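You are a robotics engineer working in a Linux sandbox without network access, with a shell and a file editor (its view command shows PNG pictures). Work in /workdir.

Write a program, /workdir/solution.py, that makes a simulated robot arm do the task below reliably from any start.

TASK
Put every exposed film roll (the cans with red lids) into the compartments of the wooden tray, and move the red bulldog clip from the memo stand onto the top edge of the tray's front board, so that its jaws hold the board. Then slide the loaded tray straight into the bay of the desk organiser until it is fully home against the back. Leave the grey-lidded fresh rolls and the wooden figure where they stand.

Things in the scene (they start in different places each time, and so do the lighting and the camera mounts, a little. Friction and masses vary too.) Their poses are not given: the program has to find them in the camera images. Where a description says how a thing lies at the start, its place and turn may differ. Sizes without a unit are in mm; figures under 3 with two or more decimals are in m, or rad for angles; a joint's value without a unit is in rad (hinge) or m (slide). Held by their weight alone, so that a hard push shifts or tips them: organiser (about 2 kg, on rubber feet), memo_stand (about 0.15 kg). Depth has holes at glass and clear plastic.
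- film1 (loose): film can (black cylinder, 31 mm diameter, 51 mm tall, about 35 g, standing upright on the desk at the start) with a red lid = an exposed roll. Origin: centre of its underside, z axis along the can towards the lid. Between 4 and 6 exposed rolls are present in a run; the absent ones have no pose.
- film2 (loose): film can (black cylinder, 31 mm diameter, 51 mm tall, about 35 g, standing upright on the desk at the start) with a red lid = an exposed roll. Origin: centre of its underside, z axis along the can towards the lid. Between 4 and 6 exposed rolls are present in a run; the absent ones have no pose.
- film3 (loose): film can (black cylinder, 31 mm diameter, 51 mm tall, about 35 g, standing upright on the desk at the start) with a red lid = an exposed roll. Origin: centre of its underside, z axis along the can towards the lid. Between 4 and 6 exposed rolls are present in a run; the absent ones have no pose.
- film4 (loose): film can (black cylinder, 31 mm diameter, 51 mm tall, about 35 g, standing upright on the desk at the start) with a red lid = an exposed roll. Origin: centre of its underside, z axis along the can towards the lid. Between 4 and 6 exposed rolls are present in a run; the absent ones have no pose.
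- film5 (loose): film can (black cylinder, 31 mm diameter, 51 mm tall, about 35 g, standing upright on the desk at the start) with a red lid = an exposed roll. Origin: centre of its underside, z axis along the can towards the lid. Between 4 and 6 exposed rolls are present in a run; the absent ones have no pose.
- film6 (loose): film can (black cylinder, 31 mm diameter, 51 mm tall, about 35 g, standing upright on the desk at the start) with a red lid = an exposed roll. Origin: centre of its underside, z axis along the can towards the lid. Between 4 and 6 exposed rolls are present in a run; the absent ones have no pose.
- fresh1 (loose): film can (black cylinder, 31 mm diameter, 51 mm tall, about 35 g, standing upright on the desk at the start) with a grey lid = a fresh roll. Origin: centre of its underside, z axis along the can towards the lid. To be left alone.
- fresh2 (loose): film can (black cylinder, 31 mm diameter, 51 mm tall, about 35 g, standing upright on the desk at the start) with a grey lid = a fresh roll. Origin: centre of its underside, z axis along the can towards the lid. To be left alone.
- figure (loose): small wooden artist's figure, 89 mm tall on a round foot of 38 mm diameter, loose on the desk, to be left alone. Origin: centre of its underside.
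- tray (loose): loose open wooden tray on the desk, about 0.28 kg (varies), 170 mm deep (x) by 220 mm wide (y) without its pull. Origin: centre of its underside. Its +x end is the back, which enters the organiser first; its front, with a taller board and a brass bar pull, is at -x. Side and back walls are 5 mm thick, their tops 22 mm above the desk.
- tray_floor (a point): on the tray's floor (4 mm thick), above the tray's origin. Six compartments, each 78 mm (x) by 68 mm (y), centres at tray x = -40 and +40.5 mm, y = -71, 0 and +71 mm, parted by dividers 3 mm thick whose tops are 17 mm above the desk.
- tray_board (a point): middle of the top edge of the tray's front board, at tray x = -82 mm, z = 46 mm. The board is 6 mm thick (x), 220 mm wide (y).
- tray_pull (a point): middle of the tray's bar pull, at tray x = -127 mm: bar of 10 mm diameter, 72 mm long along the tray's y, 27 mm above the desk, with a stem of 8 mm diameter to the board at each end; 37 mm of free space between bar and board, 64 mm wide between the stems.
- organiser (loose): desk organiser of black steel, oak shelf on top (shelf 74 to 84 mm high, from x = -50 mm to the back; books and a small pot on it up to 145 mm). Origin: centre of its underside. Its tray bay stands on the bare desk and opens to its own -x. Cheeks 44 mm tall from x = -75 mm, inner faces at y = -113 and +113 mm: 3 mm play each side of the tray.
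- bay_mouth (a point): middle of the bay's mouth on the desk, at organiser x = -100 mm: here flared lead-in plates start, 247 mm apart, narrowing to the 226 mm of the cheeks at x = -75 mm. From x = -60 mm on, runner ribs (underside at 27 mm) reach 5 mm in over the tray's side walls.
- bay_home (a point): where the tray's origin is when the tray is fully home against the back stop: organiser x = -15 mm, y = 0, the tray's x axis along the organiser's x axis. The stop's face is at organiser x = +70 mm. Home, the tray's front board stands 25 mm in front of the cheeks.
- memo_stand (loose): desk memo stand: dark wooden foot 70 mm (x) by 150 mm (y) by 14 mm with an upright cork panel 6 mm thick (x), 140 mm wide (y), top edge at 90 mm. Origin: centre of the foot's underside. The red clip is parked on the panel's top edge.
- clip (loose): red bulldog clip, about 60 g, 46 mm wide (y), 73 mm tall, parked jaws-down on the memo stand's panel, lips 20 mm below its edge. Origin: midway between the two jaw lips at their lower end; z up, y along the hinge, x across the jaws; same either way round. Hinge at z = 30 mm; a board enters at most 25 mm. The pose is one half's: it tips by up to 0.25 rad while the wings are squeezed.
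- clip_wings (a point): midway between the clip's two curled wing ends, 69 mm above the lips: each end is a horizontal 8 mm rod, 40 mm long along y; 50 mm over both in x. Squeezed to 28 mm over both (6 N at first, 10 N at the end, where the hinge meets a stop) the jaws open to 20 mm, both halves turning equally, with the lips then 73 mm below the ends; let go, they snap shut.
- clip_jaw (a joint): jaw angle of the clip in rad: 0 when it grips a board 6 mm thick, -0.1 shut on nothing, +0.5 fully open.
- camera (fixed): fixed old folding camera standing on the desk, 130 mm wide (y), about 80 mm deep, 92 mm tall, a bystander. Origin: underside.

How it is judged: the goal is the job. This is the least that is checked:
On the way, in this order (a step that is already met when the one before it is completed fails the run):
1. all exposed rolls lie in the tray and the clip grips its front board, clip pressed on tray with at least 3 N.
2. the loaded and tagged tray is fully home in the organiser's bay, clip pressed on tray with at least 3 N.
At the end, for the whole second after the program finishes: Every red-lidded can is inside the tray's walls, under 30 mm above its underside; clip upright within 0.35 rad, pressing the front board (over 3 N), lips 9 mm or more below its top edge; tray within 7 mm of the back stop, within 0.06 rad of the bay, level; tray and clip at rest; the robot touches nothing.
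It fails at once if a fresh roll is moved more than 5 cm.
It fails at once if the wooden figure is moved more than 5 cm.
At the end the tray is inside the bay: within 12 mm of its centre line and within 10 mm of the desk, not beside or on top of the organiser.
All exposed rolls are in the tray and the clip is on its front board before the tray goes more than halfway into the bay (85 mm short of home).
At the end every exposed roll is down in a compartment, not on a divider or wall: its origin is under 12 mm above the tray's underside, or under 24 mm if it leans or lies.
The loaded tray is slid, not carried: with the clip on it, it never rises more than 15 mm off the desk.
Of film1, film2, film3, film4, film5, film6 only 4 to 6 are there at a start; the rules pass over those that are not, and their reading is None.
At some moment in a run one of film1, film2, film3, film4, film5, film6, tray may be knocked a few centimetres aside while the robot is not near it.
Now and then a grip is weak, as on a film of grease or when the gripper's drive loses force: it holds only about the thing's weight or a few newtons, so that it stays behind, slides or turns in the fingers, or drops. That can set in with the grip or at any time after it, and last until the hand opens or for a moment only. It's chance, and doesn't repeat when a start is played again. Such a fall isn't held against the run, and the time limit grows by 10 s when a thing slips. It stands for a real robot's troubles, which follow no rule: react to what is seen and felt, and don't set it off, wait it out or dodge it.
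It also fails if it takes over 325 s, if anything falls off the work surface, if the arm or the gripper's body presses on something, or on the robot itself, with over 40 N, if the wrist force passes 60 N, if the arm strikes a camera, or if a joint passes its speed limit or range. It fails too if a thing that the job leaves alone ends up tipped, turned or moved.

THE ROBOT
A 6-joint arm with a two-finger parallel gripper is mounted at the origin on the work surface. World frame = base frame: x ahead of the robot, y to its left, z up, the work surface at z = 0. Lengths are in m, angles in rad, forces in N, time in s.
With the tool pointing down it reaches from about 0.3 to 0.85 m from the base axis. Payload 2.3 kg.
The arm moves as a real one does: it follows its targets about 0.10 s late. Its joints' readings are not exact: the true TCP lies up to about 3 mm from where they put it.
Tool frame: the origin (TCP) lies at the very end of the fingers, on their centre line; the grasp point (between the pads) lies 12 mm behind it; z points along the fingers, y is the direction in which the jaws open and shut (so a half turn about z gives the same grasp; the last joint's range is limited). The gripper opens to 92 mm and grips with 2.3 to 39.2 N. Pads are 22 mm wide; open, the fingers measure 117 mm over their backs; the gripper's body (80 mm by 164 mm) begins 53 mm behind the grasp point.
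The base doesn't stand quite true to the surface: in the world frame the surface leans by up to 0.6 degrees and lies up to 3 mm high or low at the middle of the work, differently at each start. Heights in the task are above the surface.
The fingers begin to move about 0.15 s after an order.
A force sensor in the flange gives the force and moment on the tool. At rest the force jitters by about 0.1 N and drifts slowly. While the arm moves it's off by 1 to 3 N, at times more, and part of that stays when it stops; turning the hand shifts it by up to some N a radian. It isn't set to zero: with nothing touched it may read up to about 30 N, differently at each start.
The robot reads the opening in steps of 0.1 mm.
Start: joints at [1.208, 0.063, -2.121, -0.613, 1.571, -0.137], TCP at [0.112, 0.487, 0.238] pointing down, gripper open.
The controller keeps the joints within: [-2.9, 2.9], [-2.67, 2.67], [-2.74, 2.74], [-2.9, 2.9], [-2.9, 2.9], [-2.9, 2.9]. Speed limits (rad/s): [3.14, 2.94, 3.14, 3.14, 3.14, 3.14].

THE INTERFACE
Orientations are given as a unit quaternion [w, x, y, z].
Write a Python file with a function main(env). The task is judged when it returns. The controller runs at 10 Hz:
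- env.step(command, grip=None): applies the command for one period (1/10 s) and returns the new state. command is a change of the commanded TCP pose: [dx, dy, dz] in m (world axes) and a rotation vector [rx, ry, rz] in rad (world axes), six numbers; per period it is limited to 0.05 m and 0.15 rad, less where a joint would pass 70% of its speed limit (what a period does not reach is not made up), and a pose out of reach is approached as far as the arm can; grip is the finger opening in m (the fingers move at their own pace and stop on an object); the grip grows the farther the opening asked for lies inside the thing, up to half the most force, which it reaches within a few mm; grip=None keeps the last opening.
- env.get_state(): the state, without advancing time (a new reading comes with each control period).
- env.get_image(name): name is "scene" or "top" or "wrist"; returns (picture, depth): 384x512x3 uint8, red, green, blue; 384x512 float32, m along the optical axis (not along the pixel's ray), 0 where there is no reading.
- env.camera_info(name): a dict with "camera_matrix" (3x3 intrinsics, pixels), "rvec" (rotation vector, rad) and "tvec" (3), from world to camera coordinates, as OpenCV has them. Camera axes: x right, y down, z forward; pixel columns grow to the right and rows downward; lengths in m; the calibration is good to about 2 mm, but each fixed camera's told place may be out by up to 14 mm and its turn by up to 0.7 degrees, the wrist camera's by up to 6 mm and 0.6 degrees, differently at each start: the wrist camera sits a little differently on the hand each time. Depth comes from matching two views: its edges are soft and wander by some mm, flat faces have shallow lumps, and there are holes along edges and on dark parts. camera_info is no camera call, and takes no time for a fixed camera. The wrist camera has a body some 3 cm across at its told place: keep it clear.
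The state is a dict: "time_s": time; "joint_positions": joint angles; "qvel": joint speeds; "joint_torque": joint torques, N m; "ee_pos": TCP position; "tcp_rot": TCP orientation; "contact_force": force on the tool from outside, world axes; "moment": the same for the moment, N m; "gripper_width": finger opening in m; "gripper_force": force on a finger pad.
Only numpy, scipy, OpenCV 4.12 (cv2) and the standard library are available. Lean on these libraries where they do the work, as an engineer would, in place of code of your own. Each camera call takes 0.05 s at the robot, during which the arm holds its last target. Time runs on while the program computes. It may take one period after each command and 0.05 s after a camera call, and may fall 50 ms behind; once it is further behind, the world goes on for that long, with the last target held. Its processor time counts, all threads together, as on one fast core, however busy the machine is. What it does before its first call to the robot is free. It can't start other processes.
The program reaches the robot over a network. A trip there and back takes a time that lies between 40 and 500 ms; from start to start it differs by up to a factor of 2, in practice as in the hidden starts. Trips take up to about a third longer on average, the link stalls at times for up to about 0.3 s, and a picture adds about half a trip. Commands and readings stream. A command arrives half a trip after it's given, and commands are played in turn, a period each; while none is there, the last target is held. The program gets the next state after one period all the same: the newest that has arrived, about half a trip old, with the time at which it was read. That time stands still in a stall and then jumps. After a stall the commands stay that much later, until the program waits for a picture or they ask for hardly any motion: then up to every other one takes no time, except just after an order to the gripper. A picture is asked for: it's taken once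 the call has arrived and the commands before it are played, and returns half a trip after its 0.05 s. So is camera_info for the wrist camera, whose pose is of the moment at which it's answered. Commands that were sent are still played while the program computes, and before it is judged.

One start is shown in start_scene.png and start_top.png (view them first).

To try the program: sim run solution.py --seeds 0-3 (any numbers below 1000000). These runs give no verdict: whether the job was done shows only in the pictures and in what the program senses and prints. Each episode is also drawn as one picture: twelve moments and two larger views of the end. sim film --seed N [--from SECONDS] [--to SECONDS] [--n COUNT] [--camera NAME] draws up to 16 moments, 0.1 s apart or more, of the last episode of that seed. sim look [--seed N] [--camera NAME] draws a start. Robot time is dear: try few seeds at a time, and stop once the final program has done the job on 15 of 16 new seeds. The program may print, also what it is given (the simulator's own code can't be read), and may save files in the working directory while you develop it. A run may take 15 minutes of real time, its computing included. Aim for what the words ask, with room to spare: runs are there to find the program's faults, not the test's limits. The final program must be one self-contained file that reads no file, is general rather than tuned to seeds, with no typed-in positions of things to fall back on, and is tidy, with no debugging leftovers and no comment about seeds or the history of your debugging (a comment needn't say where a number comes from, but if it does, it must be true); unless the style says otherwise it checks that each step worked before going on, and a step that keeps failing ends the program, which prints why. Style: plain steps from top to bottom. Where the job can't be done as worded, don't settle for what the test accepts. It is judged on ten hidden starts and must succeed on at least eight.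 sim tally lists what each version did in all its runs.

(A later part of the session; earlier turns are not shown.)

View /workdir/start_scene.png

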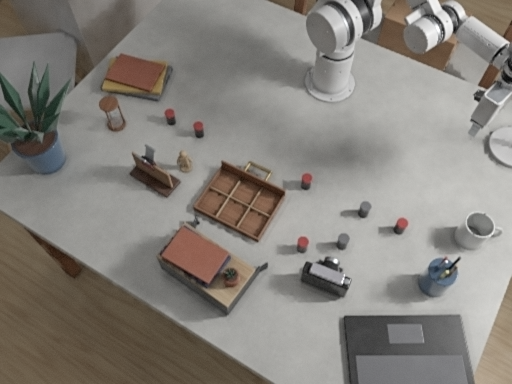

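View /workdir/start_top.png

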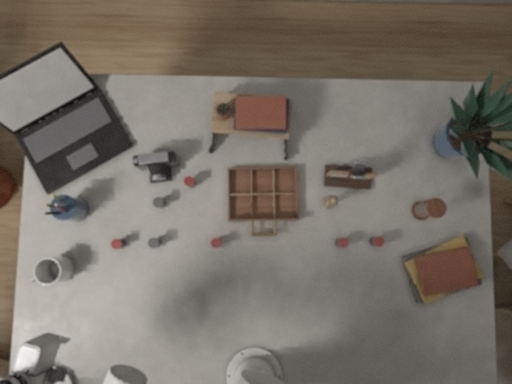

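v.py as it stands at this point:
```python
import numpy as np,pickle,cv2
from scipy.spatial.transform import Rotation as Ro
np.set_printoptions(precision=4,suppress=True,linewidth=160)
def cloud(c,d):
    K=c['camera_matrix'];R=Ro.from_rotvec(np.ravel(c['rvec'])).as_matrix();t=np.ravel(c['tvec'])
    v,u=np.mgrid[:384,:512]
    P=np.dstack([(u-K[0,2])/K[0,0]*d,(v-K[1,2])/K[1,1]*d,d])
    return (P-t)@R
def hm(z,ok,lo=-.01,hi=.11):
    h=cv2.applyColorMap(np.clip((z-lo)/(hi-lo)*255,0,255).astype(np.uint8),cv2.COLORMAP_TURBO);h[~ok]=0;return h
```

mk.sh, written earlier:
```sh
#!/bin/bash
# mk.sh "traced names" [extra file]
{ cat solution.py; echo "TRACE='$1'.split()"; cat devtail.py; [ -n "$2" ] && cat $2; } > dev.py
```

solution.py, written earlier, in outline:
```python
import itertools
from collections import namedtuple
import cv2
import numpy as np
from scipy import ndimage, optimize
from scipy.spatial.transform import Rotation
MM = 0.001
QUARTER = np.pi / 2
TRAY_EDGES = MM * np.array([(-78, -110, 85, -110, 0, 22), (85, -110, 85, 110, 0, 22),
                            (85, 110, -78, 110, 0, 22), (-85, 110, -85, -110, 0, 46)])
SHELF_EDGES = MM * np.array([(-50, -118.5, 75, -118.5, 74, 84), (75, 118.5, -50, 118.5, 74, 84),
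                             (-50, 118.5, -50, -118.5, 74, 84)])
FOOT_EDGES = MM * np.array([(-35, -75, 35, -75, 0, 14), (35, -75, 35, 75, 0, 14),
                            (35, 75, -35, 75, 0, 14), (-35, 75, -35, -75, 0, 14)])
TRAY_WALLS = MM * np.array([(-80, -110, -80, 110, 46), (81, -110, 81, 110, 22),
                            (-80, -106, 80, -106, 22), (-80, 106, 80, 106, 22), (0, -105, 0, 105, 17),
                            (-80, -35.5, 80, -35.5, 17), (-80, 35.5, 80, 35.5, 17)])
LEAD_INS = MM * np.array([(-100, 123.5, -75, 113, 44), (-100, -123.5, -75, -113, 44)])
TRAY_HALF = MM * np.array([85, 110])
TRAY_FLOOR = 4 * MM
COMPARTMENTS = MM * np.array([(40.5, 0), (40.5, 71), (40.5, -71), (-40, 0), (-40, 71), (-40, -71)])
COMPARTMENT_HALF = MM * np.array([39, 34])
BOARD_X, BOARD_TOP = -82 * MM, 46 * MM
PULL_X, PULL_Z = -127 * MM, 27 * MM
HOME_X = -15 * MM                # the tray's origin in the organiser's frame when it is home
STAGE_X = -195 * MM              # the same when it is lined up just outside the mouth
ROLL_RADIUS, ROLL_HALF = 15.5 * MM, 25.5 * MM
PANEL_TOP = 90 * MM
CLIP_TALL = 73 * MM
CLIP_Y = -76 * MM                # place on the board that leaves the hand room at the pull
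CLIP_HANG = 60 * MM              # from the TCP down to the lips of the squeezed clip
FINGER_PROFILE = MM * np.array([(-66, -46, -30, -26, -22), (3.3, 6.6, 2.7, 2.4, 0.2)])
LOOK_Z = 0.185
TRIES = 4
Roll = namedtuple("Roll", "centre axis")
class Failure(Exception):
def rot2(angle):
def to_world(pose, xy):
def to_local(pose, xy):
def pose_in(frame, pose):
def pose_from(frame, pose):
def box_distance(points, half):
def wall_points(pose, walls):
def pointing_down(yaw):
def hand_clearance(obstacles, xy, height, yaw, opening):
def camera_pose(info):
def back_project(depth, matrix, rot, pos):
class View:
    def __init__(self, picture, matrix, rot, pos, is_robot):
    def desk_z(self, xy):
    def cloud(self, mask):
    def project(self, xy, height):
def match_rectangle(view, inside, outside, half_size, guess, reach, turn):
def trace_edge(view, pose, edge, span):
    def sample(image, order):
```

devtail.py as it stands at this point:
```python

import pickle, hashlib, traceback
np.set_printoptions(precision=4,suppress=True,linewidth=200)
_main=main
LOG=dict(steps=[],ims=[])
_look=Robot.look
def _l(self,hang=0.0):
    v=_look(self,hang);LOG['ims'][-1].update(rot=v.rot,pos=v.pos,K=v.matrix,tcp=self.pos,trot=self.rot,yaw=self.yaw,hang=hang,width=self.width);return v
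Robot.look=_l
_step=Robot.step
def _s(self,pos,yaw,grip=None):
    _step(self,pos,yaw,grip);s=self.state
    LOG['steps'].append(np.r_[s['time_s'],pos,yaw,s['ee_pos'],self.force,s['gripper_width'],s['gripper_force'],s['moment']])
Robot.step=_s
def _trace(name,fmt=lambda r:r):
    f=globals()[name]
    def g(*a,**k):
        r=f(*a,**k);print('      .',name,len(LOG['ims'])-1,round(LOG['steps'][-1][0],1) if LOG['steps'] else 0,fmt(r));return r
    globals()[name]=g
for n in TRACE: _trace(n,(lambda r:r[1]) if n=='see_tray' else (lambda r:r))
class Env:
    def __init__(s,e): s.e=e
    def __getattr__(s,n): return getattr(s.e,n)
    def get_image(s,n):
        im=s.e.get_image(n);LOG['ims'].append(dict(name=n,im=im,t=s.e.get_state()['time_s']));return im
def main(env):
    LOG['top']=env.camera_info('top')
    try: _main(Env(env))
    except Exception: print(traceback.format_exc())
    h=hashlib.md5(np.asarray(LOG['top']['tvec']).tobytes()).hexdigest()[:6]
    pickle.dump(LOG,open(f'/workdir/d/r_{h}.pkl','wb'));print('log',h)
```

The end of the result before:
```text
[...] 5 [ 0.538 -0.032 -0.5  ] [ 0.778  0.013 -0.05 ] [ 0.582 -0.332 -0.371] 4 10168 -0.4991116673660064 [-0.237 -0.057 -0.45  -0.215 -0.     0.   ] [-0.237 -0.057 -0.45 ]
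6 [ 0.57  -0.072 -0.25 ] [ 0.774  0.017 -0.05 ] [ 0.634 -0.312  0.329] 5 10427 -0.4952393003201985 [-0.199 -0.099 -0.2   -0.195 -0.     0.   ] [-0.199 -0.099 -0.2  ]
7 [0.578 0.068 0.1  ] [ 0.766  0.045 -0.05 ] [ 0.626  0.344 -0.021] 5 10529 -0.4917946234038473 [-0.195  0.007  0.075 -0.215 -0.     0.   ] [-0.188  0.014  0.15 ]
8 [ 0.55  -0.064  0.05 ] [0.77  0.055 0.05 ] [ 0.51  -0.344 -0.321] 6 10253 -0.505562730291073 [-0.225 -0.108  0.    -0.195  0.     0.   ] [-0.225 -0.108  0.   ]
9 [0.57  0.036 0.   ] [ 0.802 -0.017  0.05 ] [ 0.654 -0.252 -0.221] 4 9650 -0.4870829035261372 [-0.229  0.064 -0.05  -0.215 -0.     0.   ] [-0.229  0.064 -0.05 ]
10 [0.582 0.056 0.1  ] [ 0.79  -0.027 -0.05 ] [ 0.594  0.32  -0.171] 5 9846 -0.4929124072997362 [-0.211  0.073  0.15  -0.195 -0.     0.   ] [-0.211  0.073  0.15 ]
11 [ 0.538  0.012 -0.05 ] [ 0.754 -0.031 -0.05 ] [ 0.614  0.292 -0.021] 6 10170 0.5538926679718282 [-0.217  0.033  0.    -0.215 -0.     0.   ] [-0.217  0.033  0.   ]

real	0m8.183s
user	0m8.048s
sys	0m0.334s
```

```bash
cd /workdir; ./mk.sh "see_tray camera_height_error see_organiser find_rolls held_roll find_wings press_home"; sim run dev.py --seeds 1
```

```text
seed 1: ran (206.91 s, 2.89 s of it while the program computed)
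  peaks (forces smoothed over 0.04 s; joint_speed as a share of its limit): {'wrist_N': 10.92, 'joint_speed': 0.65}
  printed:
          . see_tray 1 3.5 [0.5489 0.0464 0.2822]
          . see_tray 2 5.0 [0.549  0.0457 0.2822]
          . see_tray 3 7.6 [0.5488 0.0542 0.2819]
          . see_tray 4 10.2 [0.5572 0.0546 0.2817]
          . camera_height_error 5 10.6 2.2448613778312815e-05
          . see_organiser 7 16.2 [0.7606 0.0568 0.0905]
      16.4 s  5 exposed rolls on the desk
          . find_rolls 8 18.2 [Roll(centre=array([0.4688, 0.3803, 0.0257]), axis=array([0., 0., 1.])), Roll(centre=array([0.4425, 0.3094, 0.026 ]), axis=array([0., 0., 1.]))]
          . see_tray 9 24.8 [0.5533 0.0502 0.2774]
          . held_roll 9 24.8 Roll(centre=array([ 0.001 , -0.0002, -0.0066]), axis=array([0., 0., 1.]))
          . find_rolls 10 31.1 [Roll(centre=array([ 0.3913, -0.1912,  0.026 ]), axis=array([0., 0., 1.])), Roll(centre=array([ 0.3493, -0.3006,  0.0261]), axis=array([ 0.0384, -0.005 ,  0.9992]))]
          . see_tray 11 38.0 [0.5532 0.0501 0.2776]
          . held_roll 11 38.0 Roll(centre=array([ 0.0009, -0.0002, -0.0074]), axis=array([0., 0., 1.]))
          . find_rolls 12 44.3 [Roll(centre=array([0.4687, 0.3812, 0.0259]), axis=array([0., 0., 1.]))]
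          . see_tray 13 51.8 [0.5532 0.0501 0.2776]
          . held_roll 13 51.8 Roll(centre=array([ 0.0018, -0.0002, -0.0073]), axis=array([0., 0., 1.]))
          . find_rolls 14 58.8 [Roll(centre=array([ 0.3496, -0.3013,  0.0259]), axis=array([0., 0., 1.]))]
          . see_tray 15 66.2 [0.5533 0.0502 0.2774]
          . held_roll 15 66.2 Roll(centre=array([ 0.0015, -0.0002, -0.0068]), axis=array([0., 0., 1.]))
          . find_rolls 16 72.7 [Roll(centre=array([0.3961, 0.5163, 0.0258]), axis=array([0., 0., 1.]))]
          . see_tray 17 80.8 [0.5532 0.0502 0.2774]
          . held_roll 17 80.8 Roll(centre=array([ 0.0006, -0.0001, -0.007 ]), axis=array([0., 0., 1.]))
          . see_tray 19 91.8 [0.5532 0.0501 0.2781]
          . find_rolls 19 91.8 [Roll(centre=array([0.4946, 0.1076, 0.0299]), axis=array([0., 0., 1.])), Roll(centre=array([0.5735, 0.1277, 0.0298]), axis=array([0., 0., 1.])), Roll(centre=array([0.593 , 0.0605, 0.0299]), axis=array([0., 0., 1.])), Roll(centre=array([ 0.6107, -0.009 ,  0.03  ]), axis=array([0.0051, 0.0278, 0.9996]))]
      92.0 s  4 rolls down in the tray, 4 to fetch
          . find_rolls 20 94.8 []
      95.0 s  no exposed roll at that place
          . find_rolls 21 97.5 []
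      97.7 s  no exposed roll at that place
          . find_rolls 22 100.1 []
     100.3 s  no exposed roll at that place
          . find_rolls 23 103.1 []
     103.3 s  no exposed roll at that place
          . see_tray 25 112.7 [0.553  0.0502 0.2782]
          . find_rolls 25 112.7 [Roll(centre=array([0.4932, 0.1079, 0.0298]), axis=array([0., 0., 1.])), Roll(centre=array([0.5731, 0.1274, 0.0297]), axis=array([0., 0., 1.])), Roll(centre=array([0.5929, 0.0615, 0.0299]), axis=array([0., 0., 1.])), Roll(centre=array([ 0.6115, -0.0067,  0.0297]), axis=array([0., 0., 1.]))]
     112.9 s  4 rolls down in the tray, 4 to fetch
          . find_rolls 26 116.1 []
     116.3 s  no exposed roll at that place
          . find_rolls 27 118.2 []
     118.4 s  no exposed roll at that place
          . find_rolls 28 120.5 []
     120.8 s  no exposed roll at that place
          . find_rolls 29 123.4 []
     123.6 s  no exposed roll at that place
          . see_tray 31 133.0 [0.5531 0.0501 0.2782]
          . find_rolls 31 133.0 [Roll(centre=array([0.5732, 0.1272, 0.0298]), axis=array([0., 0., 1.])), Roll(centre=array([0.4931, 0.1078, 0.0298]), axis=array([0., 0., 1.])), Roll(centre=array([0.5135, 0.0401, 0.0298]), axis=array([0., 0., 1.])), Roll(centre=array([0.5927, 0.0611, 0.03  ]), axis=array([0., 0., 1.]))]
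     133.2 s  4 rolls down in the tray, 3 to fetch
          . find_rolls 32 136.7 []
     136.9 s  no exposed roll at that place
          . find_rolls 33 139.0 []
     139.3 s  no exposed roll at that place
          . find_rolls 34 142.1 []
     142.3 s  no exposed roll at that place
          . see_tray 36 151.8 [0.5532 0.0502 0.278 ]
          . find_rolls 36 151.8 [Roll(centre=array([0.4932, 0.1076, 0.0297]), axis=array([0., 0., 1.])), Roll(centre=array([0.5732, 0.1272, 0.0299]), axis=array([0., 0., 1.])), Roll(centre=array([0.5133, 0.0398, 0.0298]), axis=array([0., 0., 1.])), Roll(centre=array([0.5934, 0.0605, 0.03  ]), axis=array([0., 0., 1.])), Roll(centre=array([ 0.6118, -0.0065,  0.0297]), axis=array([0., 0., 1.]))]
     152.0 s  5 rolls down in the tray, 0 to fetch
          . find_wings 37 153.9 [0.5889 0.3365 0.1426]
          . find_wings 38 155.1 [0.5885 0.3359 0.1426]
          . see_tray 39 163.1 [0.5532 0.05   0.2778]
          . see_tray 41 169.3 [0.5527 0.0499 0.2746]
          . find_wings 41 169.3 [ 0.4957 -0.0448  0.1021]
     169.5 s  clip depth 0.016854258127640978
     169.5 s  tray 192.7 mm short of home, 12.0 mm aside, turned 0.184 rad
          . see_tray 42 178.0 [0.547  0.0393 0.1048]
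     178.2 s  tray 199.3 mm short of home, 1.9 mm aside, turned 0.014 rad
          . press_home 42 198.8 False
     205.4 s  stopped: the tray's outline cannot be measured
    log a96779
seed 1 drawn, picture: /workdir/pics/film_17_1.png
1 run
```

View /workdir/pics/film_17_1.png

```bash
cd /workdir; cat > lg.py <<'E'
from solution import *
import pickle,sys
from v import hm
np.set_printoptions(precision=4,suppress=True,linewidth=220)
def load(h): return pickle.load(open(f'd/r_{h}.pkl','rb'))
def view(L,k):
    m=L['ims'][k]
    def isr(p): return m['tcp'][2]-p[...,2]<.008+m['hang']*(np.linalg.norm(p[...,:2]-m['tcp'][:2],axis=2)<.04)
    return View(m['im'],m['K'],m['rot'],m['pos'],isr)
def sheet(L,ks,out='m.png',cols=4,depth=False):
    T=[]
    for k in ks:
        im=L['ims'][k]['im'][0][...,::-1].copy();cv2.putText(im,f"{k} {L['ims'][k]['t']:.0f}s",(5,20),0,.6,(0,255,0),2);T.append(im)
        if depth: v=view(L,k);T.append(hm(v.height,v.firm,-.01,.15))
    while len(T)%cols:T.append(T[0]*0)
    cv2.imwrite(out,np.vstack([np.hstack(T[i:i+cols]) for i in range(0,len(T),cols)]))
def steps(L,a,b,e=1):
    S=np.array(L['steps']);S=S[(S[:,0]>a)&(S[:,0]<b)][::e]
    for s in S: print(f"{s[0]:.1f} cmd {s[1]*1e3:.1f} {s[2]*1e3:.1f} {s[3]*1e3:.1f} {s[4]:.3f} err",np.round((s[5:8]-s[1:4])*1e3,1),'F',np.round(s[8:11],1),f"w {s[11]*1e3:.1f} g {s[12]:.1f}",np.round(s[13:],2))
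if __name__=='__main__': sheet(load(sys.argv[1]),list(map(int,sys.argv[2:])))
E
python3 lg.py a96779 9 18 19 24 25 38 39 40 41 42 43 46; python3 -c "
from lg import *
L=load('a96779');steps(L,156.5,160.5,2);print();steps(L,164.5,168,2);print();steps(L,172,177,2);print();steps(L,181,200,4)"
```

View /workdir/m.png

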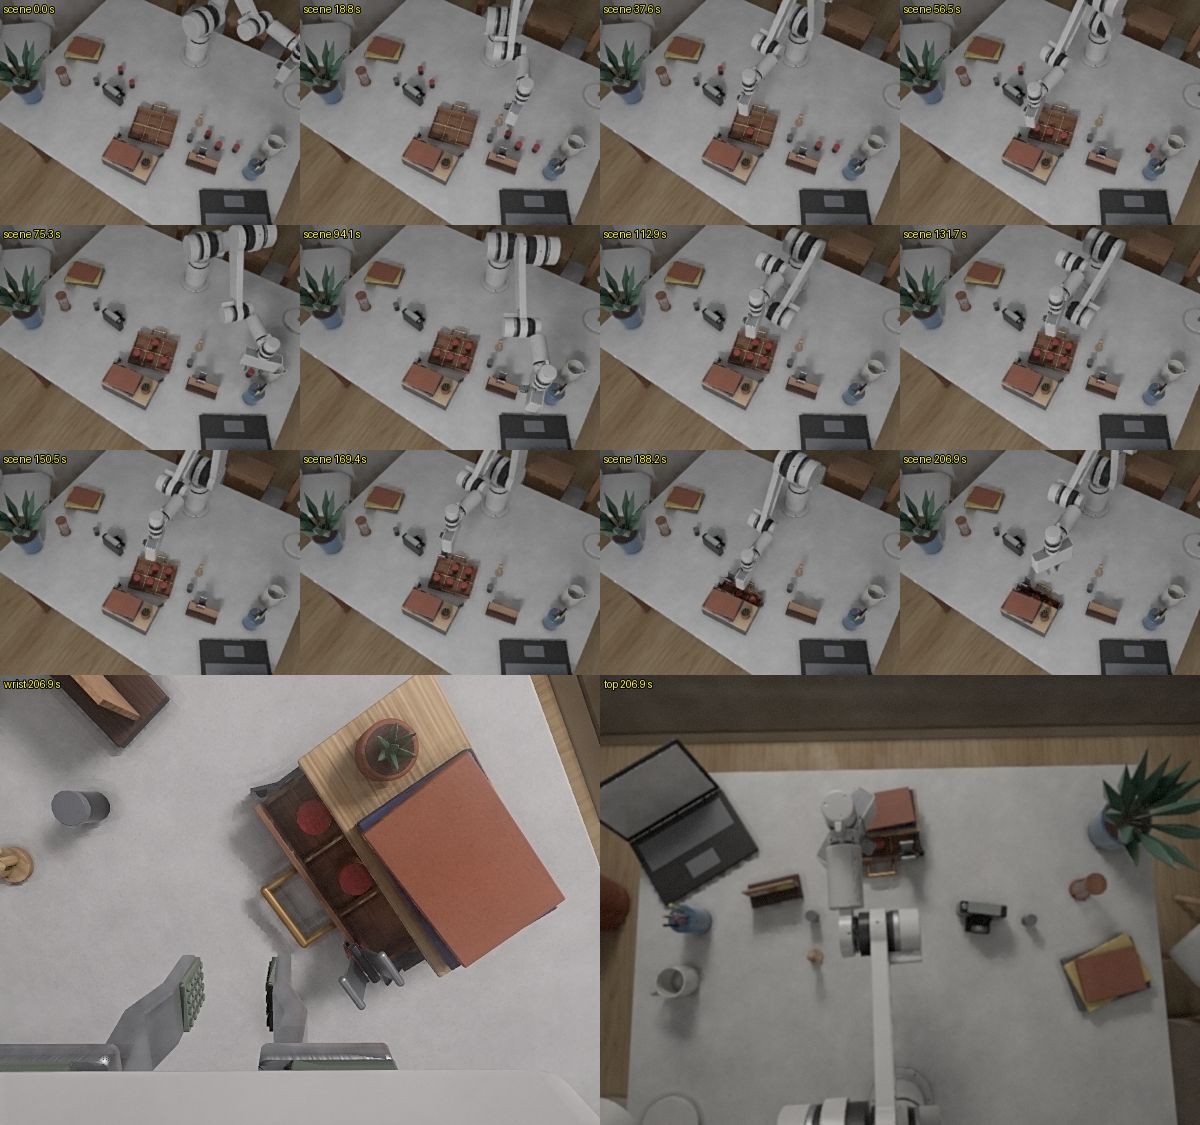

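```text
156.6 cmd 588.5 335.9 147.0 1.785 err [-1.   0.3 -2. ] F [-7.8  2.2  3.9] w 70.0 g 0.0 [-0.1  -0.01 -0.08]
156.8 cmd 588.5 335.9 147.0 1.785 err [-0.5  0.2 -0.6] F [-7.9  2.6  4.3] w 70.0 g 0.0 [-0.12 -0.02 -0.07]
157.0 cmd 588.5 335.9 143.8 1.785 err [-0.4  0.2  2.7] F [-7.3  2.3  4.3] w 70.0 g 0.0 [-0.12 -0.   -0.06]
157.2 cmd 588.5 335.9 137.0 1.785 err [0.9 0.7 8.4] F [-8.2  2.5  3.7] w 70.0 g 0.0 [-0.11 -0.01 -0.07]
157.4 cmd 588.5 335.9 130.1 1.785 err [0.1 0.4 6.5] F [-7.9  2.9  3.8] w 70.0 g 0.0 [-0.11 -0.   -0.08]
157.6 cmd 588.5 335.9 127.0 1.785 err [-0.2  0.2  2.4] F [-7.4  2.   3.8] w 70.0 g 0.0 [-0.1  -0.01 -0.07]
157.8 cmd 588.5 335.9 127.0 1.785 err [-0.2  0.2 -0.4] F [-8.3  2.4  4.5] w 70.0 g 0.0 [-0.11 -0.01 -0.08]
158.0 cmd 588.5 335.9 127.0 1.785 err [-0.1  0.3 -0.3] F [-7.8  2.1  4.5] w 70.0 g 0.0 [-0.12 -0.   -0.06]
158.2 cmd 588.5 335.9 127.0 1.785 err [-0.1  0.3 -0.3] F [-7.9  2.3  4.8] w 56.9 g 0.0 [-0.11 -0.01 -0.08]
158.3 cmd 588.5 335.9 127.0 1.785 err [-0.1  0.3 -0.3] F [-7.8  2.1  4.9] w 54.1 g 0.0 [-0.12 -0.   -0.07]
158.3 cmd 588.5 335.9 128.5 1.785 err [-0.1  0.3 -1.8] F [-7.8  2.1  4.9] w 54.1 g 0.0 [-0.12 -0.   -0.07]
158.8 cmd 588.5 335.9 130.0 1.785 err [ 0.2  0.4 -2.8] F [-8.5  0.2 -1.4] w 28.6 g 19.6 [-0.28  0.34 -0.06]
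159.0 cmd 588.5 335.9 130.0 1.785 err [-0.6  0.1 -2.4] F [-8.2  2.8  5.5] w 28.5 g 19.6 [-0.13  0.   -0.08]
159.1 cmd 588.5 335.9 130.0 1.785 err [-0.7  0.  -1. ] F [-8.   1.4  5.5] w 28.5 g 19.6 [-0.14  0.   -0.06]
159.4 cmd 588.5 335.9 133.6 1.785 err [-0.2  0.2 -4. ] F [-7.6  1.5  5.1] w 28.5 g 19.6 [-0.12 -0.01 -0.06]
159.6 cmd 588.5 335.9 142.6 1.785 err [ -0.5   0.1 -12.3] F [-8.4  1.6  5.4] w 28.5 g 19.6 [-0.11  0.   -0.06]
159.8 cmd 588.5 335.9 153.8 1.785 err [ -0.2   0.2 -15.2] F [-8.6  1.4  5.1] w 28.5 g 19.6 [-0.12 -0.01 -0.07]
160.0 cmd 588.5 335.9 164.3 1.785 err [ -0.    0.3 -14.5] F [-8.4  2.1  4.3] w 28.5 g 19.6 [-0.12 -0.01 -0.07]
160.2 cmd 588.5 335.9 171.0 1.785 err [ -0.    0.3 -10.3] F [-8.6  1.6  4.6] w 28.5 g 19.6 [-0.11 -0.   -0.06]
160.4 cmd 588.5 335.9 172.0 1.785 err [ 0.   0.3 -2.9] F [-7.8  1.7  4.7] w 28.5 g 19.6 [-0.12 -0.01 -0.07]

164.5 cmd 495.2 -45.5 146.8 1.849 err [-0.1  0.2  0.4] F [-7.1  1.4  4.6] w 28.5 g 19.6 [-0.11 -0.02 -0.06]
164.9 cmd 495.2 -45.4 142.5 1.849 err [-0.   0.   4.9] F [-7.6  1.4  4.8] w 28.5 g 19.6 [-0.11 -0.02 -0.04]
165.1 cmd 495.2 -45.5 119.9 1.849 err [ 2.2 -0.4 22.3] F [-7.3  2.5  3.9] w 28.5 g 19.6 [-0.12 -0.03 -0.06]
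165.3 cmd 495.2 -45.5 114.8 1.849 err [-0.3 -0.   3.9] F [-7.3  1.9  5.1] w 28.5 g 19.6 [-0.11 -0.01 -0.06]
165.5 cmd 495.2 -45.5 114.8 1.849 err [-0.7 -0.  -2.3] F [-8.4  1.6  4.5] w 28.5 g 19.6 [-0.1  -0.01 -0.05]
165.7 cmd 495.2 -45.5 114.8 1.849 err [ 0.4 -0.3  0.5] F [-7.9  1.   4.9] w 28.5 g 19.6 [-0.13 -0.01 -0.05]
165.9 cmd 495.2 -45.5 114.8 1.849 err [ 0.3 -0.3  0.3] F [-7.8  0.9  4.3] w 28.5 g 19.6 [-0.11 -0.01 -0.06]
166.1 cmd 495.2 -45.5 112.5 1.849 err [ 0.1 -0.2  1.9] F [-7.4  0.9  4.7] w 28.5 g 19.6 [-0.11  0.01 -0.04]
166.3 cmd 495.2 -45.5 106.7 1.849 err [ 0.3 -0.3  5.3] F [-7.6  1.4  4.6] w 28.5 g 19.6 [-0.1  -0.01 -0.05]
166.5 cmd 495.2 -45.5 99.5 1.849 err [-0.1 -0.1  6. ] F [-7.4  1.1  5. ] w 28.5 g 19.6 [-0.09 -0.01 -0.05]
166.7 cmd 495.2 -45.5 92.8 1.849 err [-0.2 -0.1  6.1] F [-8.2  2.3  4.2] w 28.5 g 19.6 [-0.1  -0.02 -0.06]
166.9 cmd 495.2 -45.5 88.5 1.849 err [-0.3 -0.2  3.4] F [-7.8  1.5  5.5] w 28.5 g 19.6 [-0.12 -0.02 -0.06]
167.1 cmd 495.2 -45.5 87.8 1.849 err [-0.3 -0.2 -0.3] F [-7.5  2.   5.2] w 28.5 g 19.6 [-0.12 -0.02 -0.07]
167.3 cmd 495.2 -45.5 87.8 1.849 err [-0.1 -0.2 -0.7] F [-7.6  2.5  5.1] w 28.5 g 19.6 [-0.12 -0.03 -0.07]
167.5 cmd 495.2 -45.5 87.8 1.849 err [-0.1 -0.2 -0.7] F [-7.7  2.6  5.2] w 31.6 g 8.8 [-0.12 -0.01 -0.07]
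167.7 cmd 495.2 -45.5 87.8 1.849 err [-0.  -0.2 -0.6] F [-7.7  2.1  4.5] w 55.7 g 0.0 [-0.12 -0.   -0.06]
167.9 cmd 495.2 -45.5 87.8 1.849 err [-0.  -0.2 -0.6] F [-7.2  2.4  5.3] w 65.8 g 0.0 [-0.12 -0.02 -0.07]

172.0 cmd 430.5 15.5 41.4 1.845 err [ 0.4 -0.1  1.8] F [-7.9  1.2  3.6] w 28.0 g 0.0 [-0.1  -0.01 -0.06]
172.2 cmd 430.5 15.5 36.7 1.845 err [ 0.6 -0.1  5.9] F [-7.4  0.7  3.4] w 28.0 g 0.0 [-0.09 -0.   -0.05]
172.4 cmd 430.5 15.5 29.6 1.845 err [ 0.5 -0.1  8.1] F [-6.7  1.1  3.4] w 28.0 g 0.0 [-0.11 -0.02 -0.06]
172.6 cmd 430.5 15.5 22.5 1.845 err [ 0.2 -0.1  8.3] F [-7.   2.   4.1] w 28.0 g 0.0 [-0.11 -0.01 -0.06]
172.8 cmd 430.5 15.5 17.8 1.845 err [ 0.1 -0.1  5.3] F [-7.8  1.5  4.8] w 28.0 g 0.0 [-0.11 -0.02 -0.06]
173.0 cmd 430.5 15.5 17.1 1.845 err [ 0.1 -0.1  1.5] F [-7.8  0.9  3.5] w 28.0 g 0.0 [-0.09  0.01 -0.06]
173.2 cmd 430.5 15.5 17.1 1.845 err [ 0.3 -0.1  0.9] F [-8.   0.9  3.6] w 28.0 g 0.0 [-0.11 -0.01 -0.04]
173.4 cmd 430.5 15.5 17.1 1.845 err [ 0.3 -0.1  1. ] F [-8.   0.9  3.8] w 26.4 g 0.0 [-0.09 -0.02 -0.06]
173.6 cmd 430.5 15.5 17.1 1.845 err [ 0.3 -0.1  1. ] F [-8.1  1.2  4.8] w 9.4 g 19.6 [-0.1  -0.04 -0.03]
173.8 cmd 430.5 15.5 17.1 1.845 err [ 0.3 -0.1  0.9] F [-8.1  1.2  4. ] w 9.4 g 19.6 [-0.1  -0.05 -0.04]
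174.0 cmd 430.5 15.5 17.1 1.845 err [ 0.3 -0.1  0.9] F [-8.1  1.4  4.5] w 9.4 g 19.6 [-0.1  -0.04 -0.04]
174.2 cmd 430.5 15.5 17.1 1.845 err [ 0.3 -0.1  0.9] F [-8.   1.3  4.6] w 9.4 g 19.6 [-0.11 -0.05 -0.05]
174.4 cmd 430.1 15.8 17.1 1.840 err [ 0.7 -0.4  0.9] F [-8.   1.2  4.7] w 9.4 g 19.6 [-0.09 -0.05 -0.03]
174.6 cmd 427.9 17.7 17.1 1.806 err [ 3. -2.  1.] F [-7.3  0.6  6.4] w 9.4 g 19.6 [-0.08  0.11  0.04]
174.8 cmd 424.7 20.6 17.1 1.753 err [ 4.1 -2.9  1.4] F [-7.   2.6  7.4] w 9.4 g 19.7 [ 0.01 -0.02  0.08]
175.0 cmd 421.9 23.5 17.1 1.701 err [ 3.3 -3.1  0.9] F [-7.   3.   5.5] w 9.4 g 19.6 [-0.02 -0.05  0.05]
175.2 cmd 420.2 25.5 17.1 1.666 err [ 3.6 -3.4  1.1] F [-7.8  2.9  6. ] w 9.4 g 19.7 [ 0.   -0.01  0.07]
175.4 cmd 420.0 25.8 17.1 1.661 err [ 1.2 -1.1  1. ] F [-7.5  2.8  6. ] w 9.4 g 19.7 [-0.01 -0.04  0.06]
175.6 cmd 420.0 25.8 17.1 1.661 err [ 0.4 -0.1  1. ] F [-7.1  3.1  6.2] w 9.4 g 19.7 [ 0.01 -0.03  0.06]
175.8 cmd 420.0 25.8 17.1 1.661 err [ 0.4 -0.1  1. ] F [-7.1  2.8  6.3] w 9.4 g 19.7 [ 0.01 -0.02  0.08]
176.0 cmd 420.0 25.8 17.1 1.661 err [ 0.5 -0.2  1. ] F [-7.8  2.3  3.9] w 11.6 g 0.0 [-0.12 -0.01 -0.08]
176.2 cmd 420.0 25.8 17.1 1.661 err [ 0.6 -0.2  1.2] F [-7.5  2.3  4.3] w 27.5 g 0.0 [-0.13  0.01 -0.09]
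176.4 cmd 420.0 25.8 38.9 1.661 err [  0.2  -0.2 -20.3] F [-7.7  2.3  4.6] w 28.0 g 0.0 [-0.11  0.   -0.06]
176.6 cmd 420.0 25.8 83.8 1.661 err [ -2.2   0.  -46. ] F [-8.2  2.6  4.6] w 28.0 g 0.0 [-0.11  0.02 -0.08]
176.8 cmd 420.0 25.8 121.0 1.661 err [ -1.   -0.1 -38.1] F [-7.6  4.7  4.5] w 28.0 g 0.0 [-0.1  -0.   -0.09]
176.9 cmd 424.2 26.2 131.5 1.661 err [ -3.9  -0.6 -25.3] F [-8.9  2.5  3.9] w 28.0 g 0.0 [-0.11  0.01 -0.07]

181.1 cmd 420.7 26.0 30.0 1.676 err [0.8 0.1 7.7] F [-8.8  2.   4. ] w 28.0 g 0.0 [-0.11  0.   -0.08]
181.5 cmd 420.7 26.0 18.2 1.676 err [0.5 0.1 5. ] F [-8.2  2.9  3.8] w 28.0 g 0.0 [-0.11  0.01 -0.1 ]
181.9 cmd 420.7 26.0 17.5 1.676 err [0.7 0.1 0.9] F [-8.1  2.7  4.1] w 28.0 g 0.0 [-0.12 -0.01 -0.07]
182.3 cmd 420.7 26.0 17.5 1.676 err [0.7 0.1 0.9] F [-7.8  1.4  6. ] w 9.4 g 19.6 [-0.11  0.19 -0.07]
182.7 cmd 420.7 26.0 17.5 1.676 err [0.7 0.1 0.9] F [-8.   0.5  4. ] w 9.7 g 8.8 [-0.1   0.24 -0.06]
183.1 cmd 428.3 26.6 17.4 1.670 err [-6.  -0.7  0.9] F [-7.8 -0.4  3. ] w 9.7 g 8.8 [-0.11  0.33 -0.05]
183.5 cmd 439.9 27.7 17.4 1.661 err [-3.1 -0.6  1.1] F [-9.1  1.1  5.3] w 9.7 g 8.8 [-0.13  0.21 -0.06]
183.9 cmd 442.2 27.9 17.3 1.661 err [-1.3 -0.1  0.9] F [-8.5  1.2  3.5] w 9.7 g 8.8 [-0.13  0.31 -0.07]
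184.3 cmd 448.8 28.5 17.3 1.661 err [-3.2 -0.3  0.8] F [-8.7  1.5  4.9] w 9.7 g 8.8 [-0.13  0.25 -0.09]
184.7 cmd 458.8 29.4 17.3 1.661 err [-4.9 -0.4  0.9] F [-8.   1.   4.4] w 9.7 g 8.8 [-0.11  0.23 -0.08]
185.1 cmd 471.8 30.5 17.2 1.661 err [-6.  -0.6  1.5] F [-7.8  0.6  5.7] w 9.7 g 8.8 [-0.13  0.23 -0.08]
185.5 cmd 487.0 31.9 17.1 1.661 err [-7.3 -0.7  1. ] F [-8.8  1.1  4.1] w 9.7 g 8.8 [-0.15  0.31 -0.09]
185.9 cmd 503.7 33.4 17.0 1.661 err [-8.5 -0.8  0.9] F [-7.8 -0.3  3.5] w 9.7 g 8.8 [-0.13  0.3  -0.06]
186.3 cmd 521.3 35.0 16.9 1.661 err [-8.5 -0.8  0.9] F [-8.5 -0.4  2.2] w 9.7 g 8.8 [-0.13  0.3  -0.07]
186.7 cmd 539.2 36.7 16.9 1.661 err [-8.6 -0.8  0.9] F [-8.6  0.6  3.9] w 9.7 g 8.8 [-0.15  0.28 -0.07]
187.1 cmd 556.7 38.3 16.8 1.661 err [-8.3 -0.8  0.9] F [-8.8  0.9  3.3] w 9.7 g 8.8 [-0.14  0.29 -0.09]
187.5 cmd 573.1 39.7 16.7 1.661 err [-7.7 -0.7  0.9] F [-7.3  1.4  4.4] w 9.7 g 8.8 [-0.13  0.26 -0.09]
187.9 cmd 587.8 41.1 16.6 1.661 err [-7.  -0.6  0.9] F [-8.9  0.4  3.5] w 9.7 g 8.8 [-0.13  0.24 -0.07]
188.3 cmd 600.1 42.2 16.5 1.661 err [-5.7 -0.5  0.8] F [-7.8  1.   5.3] w 9.7 g 8.8 [-0.14  0.23 -0.07]
188.7 cmd 609.3 43.0 16.5 1.661 err [-3.7 -0.3  0.9] F [-8.2  1.2  5.5] w 9.7 g 8.8 [-0.15  0.23 -0.08]
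189.1 cmd 614.9 43.5 16.5 1.661 err [-2.  -0.3  0.7] F [-8.8 -3.5  2.8] w 9.7 g 8.8 [-0.29  1.09 -0.06]
189.5 cmd 616.2 43.7 16.5 1.661 err [-1.7 -0.  -1. ] F [-8.5 -8.   4.2] w 9.7 g 8.8 [-0.3   1.83 -0.05]
189.9 cmd 616.7 43.7 16.5 1.661 err [-2.  -0.1 -1. ] F [-8.2 -7.7  3.9] w 9.7 g 8.8 [-0.29  1.84 -0.05]
190.3 cmd 616.7 43.7 16.5 1.661 err [-1.5 -0.1 -1. ] F [-7.9 -7.7  4. ] w 9.7 g 8.8 [-0.23  1.85 -0.07]
190.7 cmd 617.2 43.7 16.5 1.661 err [-1.6 -0.  -1.1] F [-7.8 -7.8  4.7] w 9.7 g 8.8 [-0.29  1.81 -0.05]
191.1 cmd 617.7 43.8 16.5 1.661 err [-2.  -0.1 -1.1] F [-7.6 -8.8  3.6] w 9.7 g 8.8 [-0.28  2.03 -0.06]
191.5 cmd 618.2 43.8 16.5 1.661 err [-2.1 -0.1 -1.1] F [-7.7 -7.4  4.2] w 9.7 g 8.8 [-0.23  1.84 -0.05]
191.9 cmd 618.7 43.9 16.5 1.661 err [-2.1 -0.  -1.1] F [-7.9 -7.9  4.9] w 9.7 g 8.8 [-0.3   1.84 -0.04]
192.3 cmd 618.7 43.9 16.5 1.661 err [-1.6 -0.1 -1.1] F [-8.1 -8.1  4.3] w 9.7 g 8.8 [-0.21  1.84 -0.06]
192.7 cmd 619.2 43.9 16.5 1.661 err [-1.7 -0.  -1.1] F [-8.1 -8.1  5. ] w 9.7 g 8.8 [-0.27  1.81 -0.05]
193.1 cmd 619.7 44.0 16.5 1.661 err [-2.  -0.  -1.2] F [-7.9 -9.3  3.2] w 9.7 g 8.8 [-0.27  2.   -0.04]
193.5 cmd 620.2 44.0 16.5 1.661 err [-2.1 -0.1 -1.2] F [-7.6 -8.4  4. ] w 9.7 g 8.8 [-0.22  1.85 -0.05]
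193.9 cmd 620.7 44.1 16.5 1.661 err [-2.1 -0.  -1.2] F [-8.3 -8.5  4.2] w 9.7 g 8.8 [-0.26  1.82 -0.04]
194.3 cmd 620.7 44.1 16.5 1.661 err [-1.6 -0.  -1.2] F [-7.5 -8.5  4.3] w 9.7 g 8.8 [-0.22  1.82 -0.04]
194.7 cmd 621.2 44.1 16.5 1.661 err [-1.7 -0.  -1.2] F [-7.9 -8.3  4.1] w 9.7 g 8.8 [-0.26  1.79 -0.05]
195.1 cmd 621.7 44.2 16.5 1.661 err [-2.1 -0.  -1.2] F [-8.2 -9.7  2.9] w 9.7 g 8.8 [-0.24  2.03 -0.05]
195.5 cmd 622.2 44.2 16.5 1.661 err [-2.1 -0.1 -1.2] F [-8.5 -8.1  3.7] w 9.7 g 8.8 [-0.21  1.83 -0.04]
195.9 cmd 622.7 44.2 16.5 1.661 err [-2.1 -0.  -1.2] F [-8.8 -8.4  4.1] w 9.7 g 8.8 [-0.28  1.82 -0.06]
196.3 cmd 622.7 44.2 16.5 1.661 err [-1.6 -0.  -1.2] F [-7.9 -7.5  4.4] w 9.7 g 8.8 [-0.22  1.83 -0.05]
196.7 cmd 623.2 44.3 16.5 1.661 err [-1.7 -0.  -1.2] F [-8.2 -7.5  4.6] w 9.7 g 8.8 [-0.25  1.78 -0.05]
197.1 cmd 623.7 44.3 16.5 1.661 err [-2.1 -0.  -1.2] F [-8.4 -9.   3.1] w 9.7 g 8.8 [-0.27  2.05 -0.05]
197.5 cmd 624.2 44.4 16.5 1.661 err [-2.1 -0.1 -1.2] F [-7.7 -8.1  4.7] w 9.7 g 8.8 [-0.21  1.83 -0.06]
197.9 cmd 624.7 44.4 16.5 1.661 err [-2.1 -0.  -1.2] F [-7.9 -7.2  3.9] w 9.7 g 8.8 [-0.27  1.81 -0.06]
198.3 cmd 624.7 44.4 16.5 1.661 err [-1.6 -0.  -1.2] F [-7.6 -6.8  4. ] w 9.7 g 8.8 [-0.2   1.83 -0.07]
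198.7 cmd 625.2 44.5 16.5 1.661 err [-1.7 -0.  -1.2] F [-7.9 -6.6  4.3] w 9.7 g 8.8 [-0.25  1.79 -0.05]
199.1 cmd 625.2 44.5 16.5 1.661 err [-1.6  0.  -1.2] F [-8.2 -7.1  3.9] w 9.7 g 8.8 [-0.25  1.82 -0.07]
199.5 cmd 625.2 44.5 16.5 1.661 err [ 1.1 -0.   0.9] F [-8.2  3.   4.7] w 27.7 g 0.0 [-0.12 -0.   -0.08]
199.9 cmd 625.2 44.5 83.1 1.661 err [  0.7   0.  -55.8] F [-8.9  3.   5.5] w 28.0 g 0.0 [-0.12  0.01 -0.09]
```

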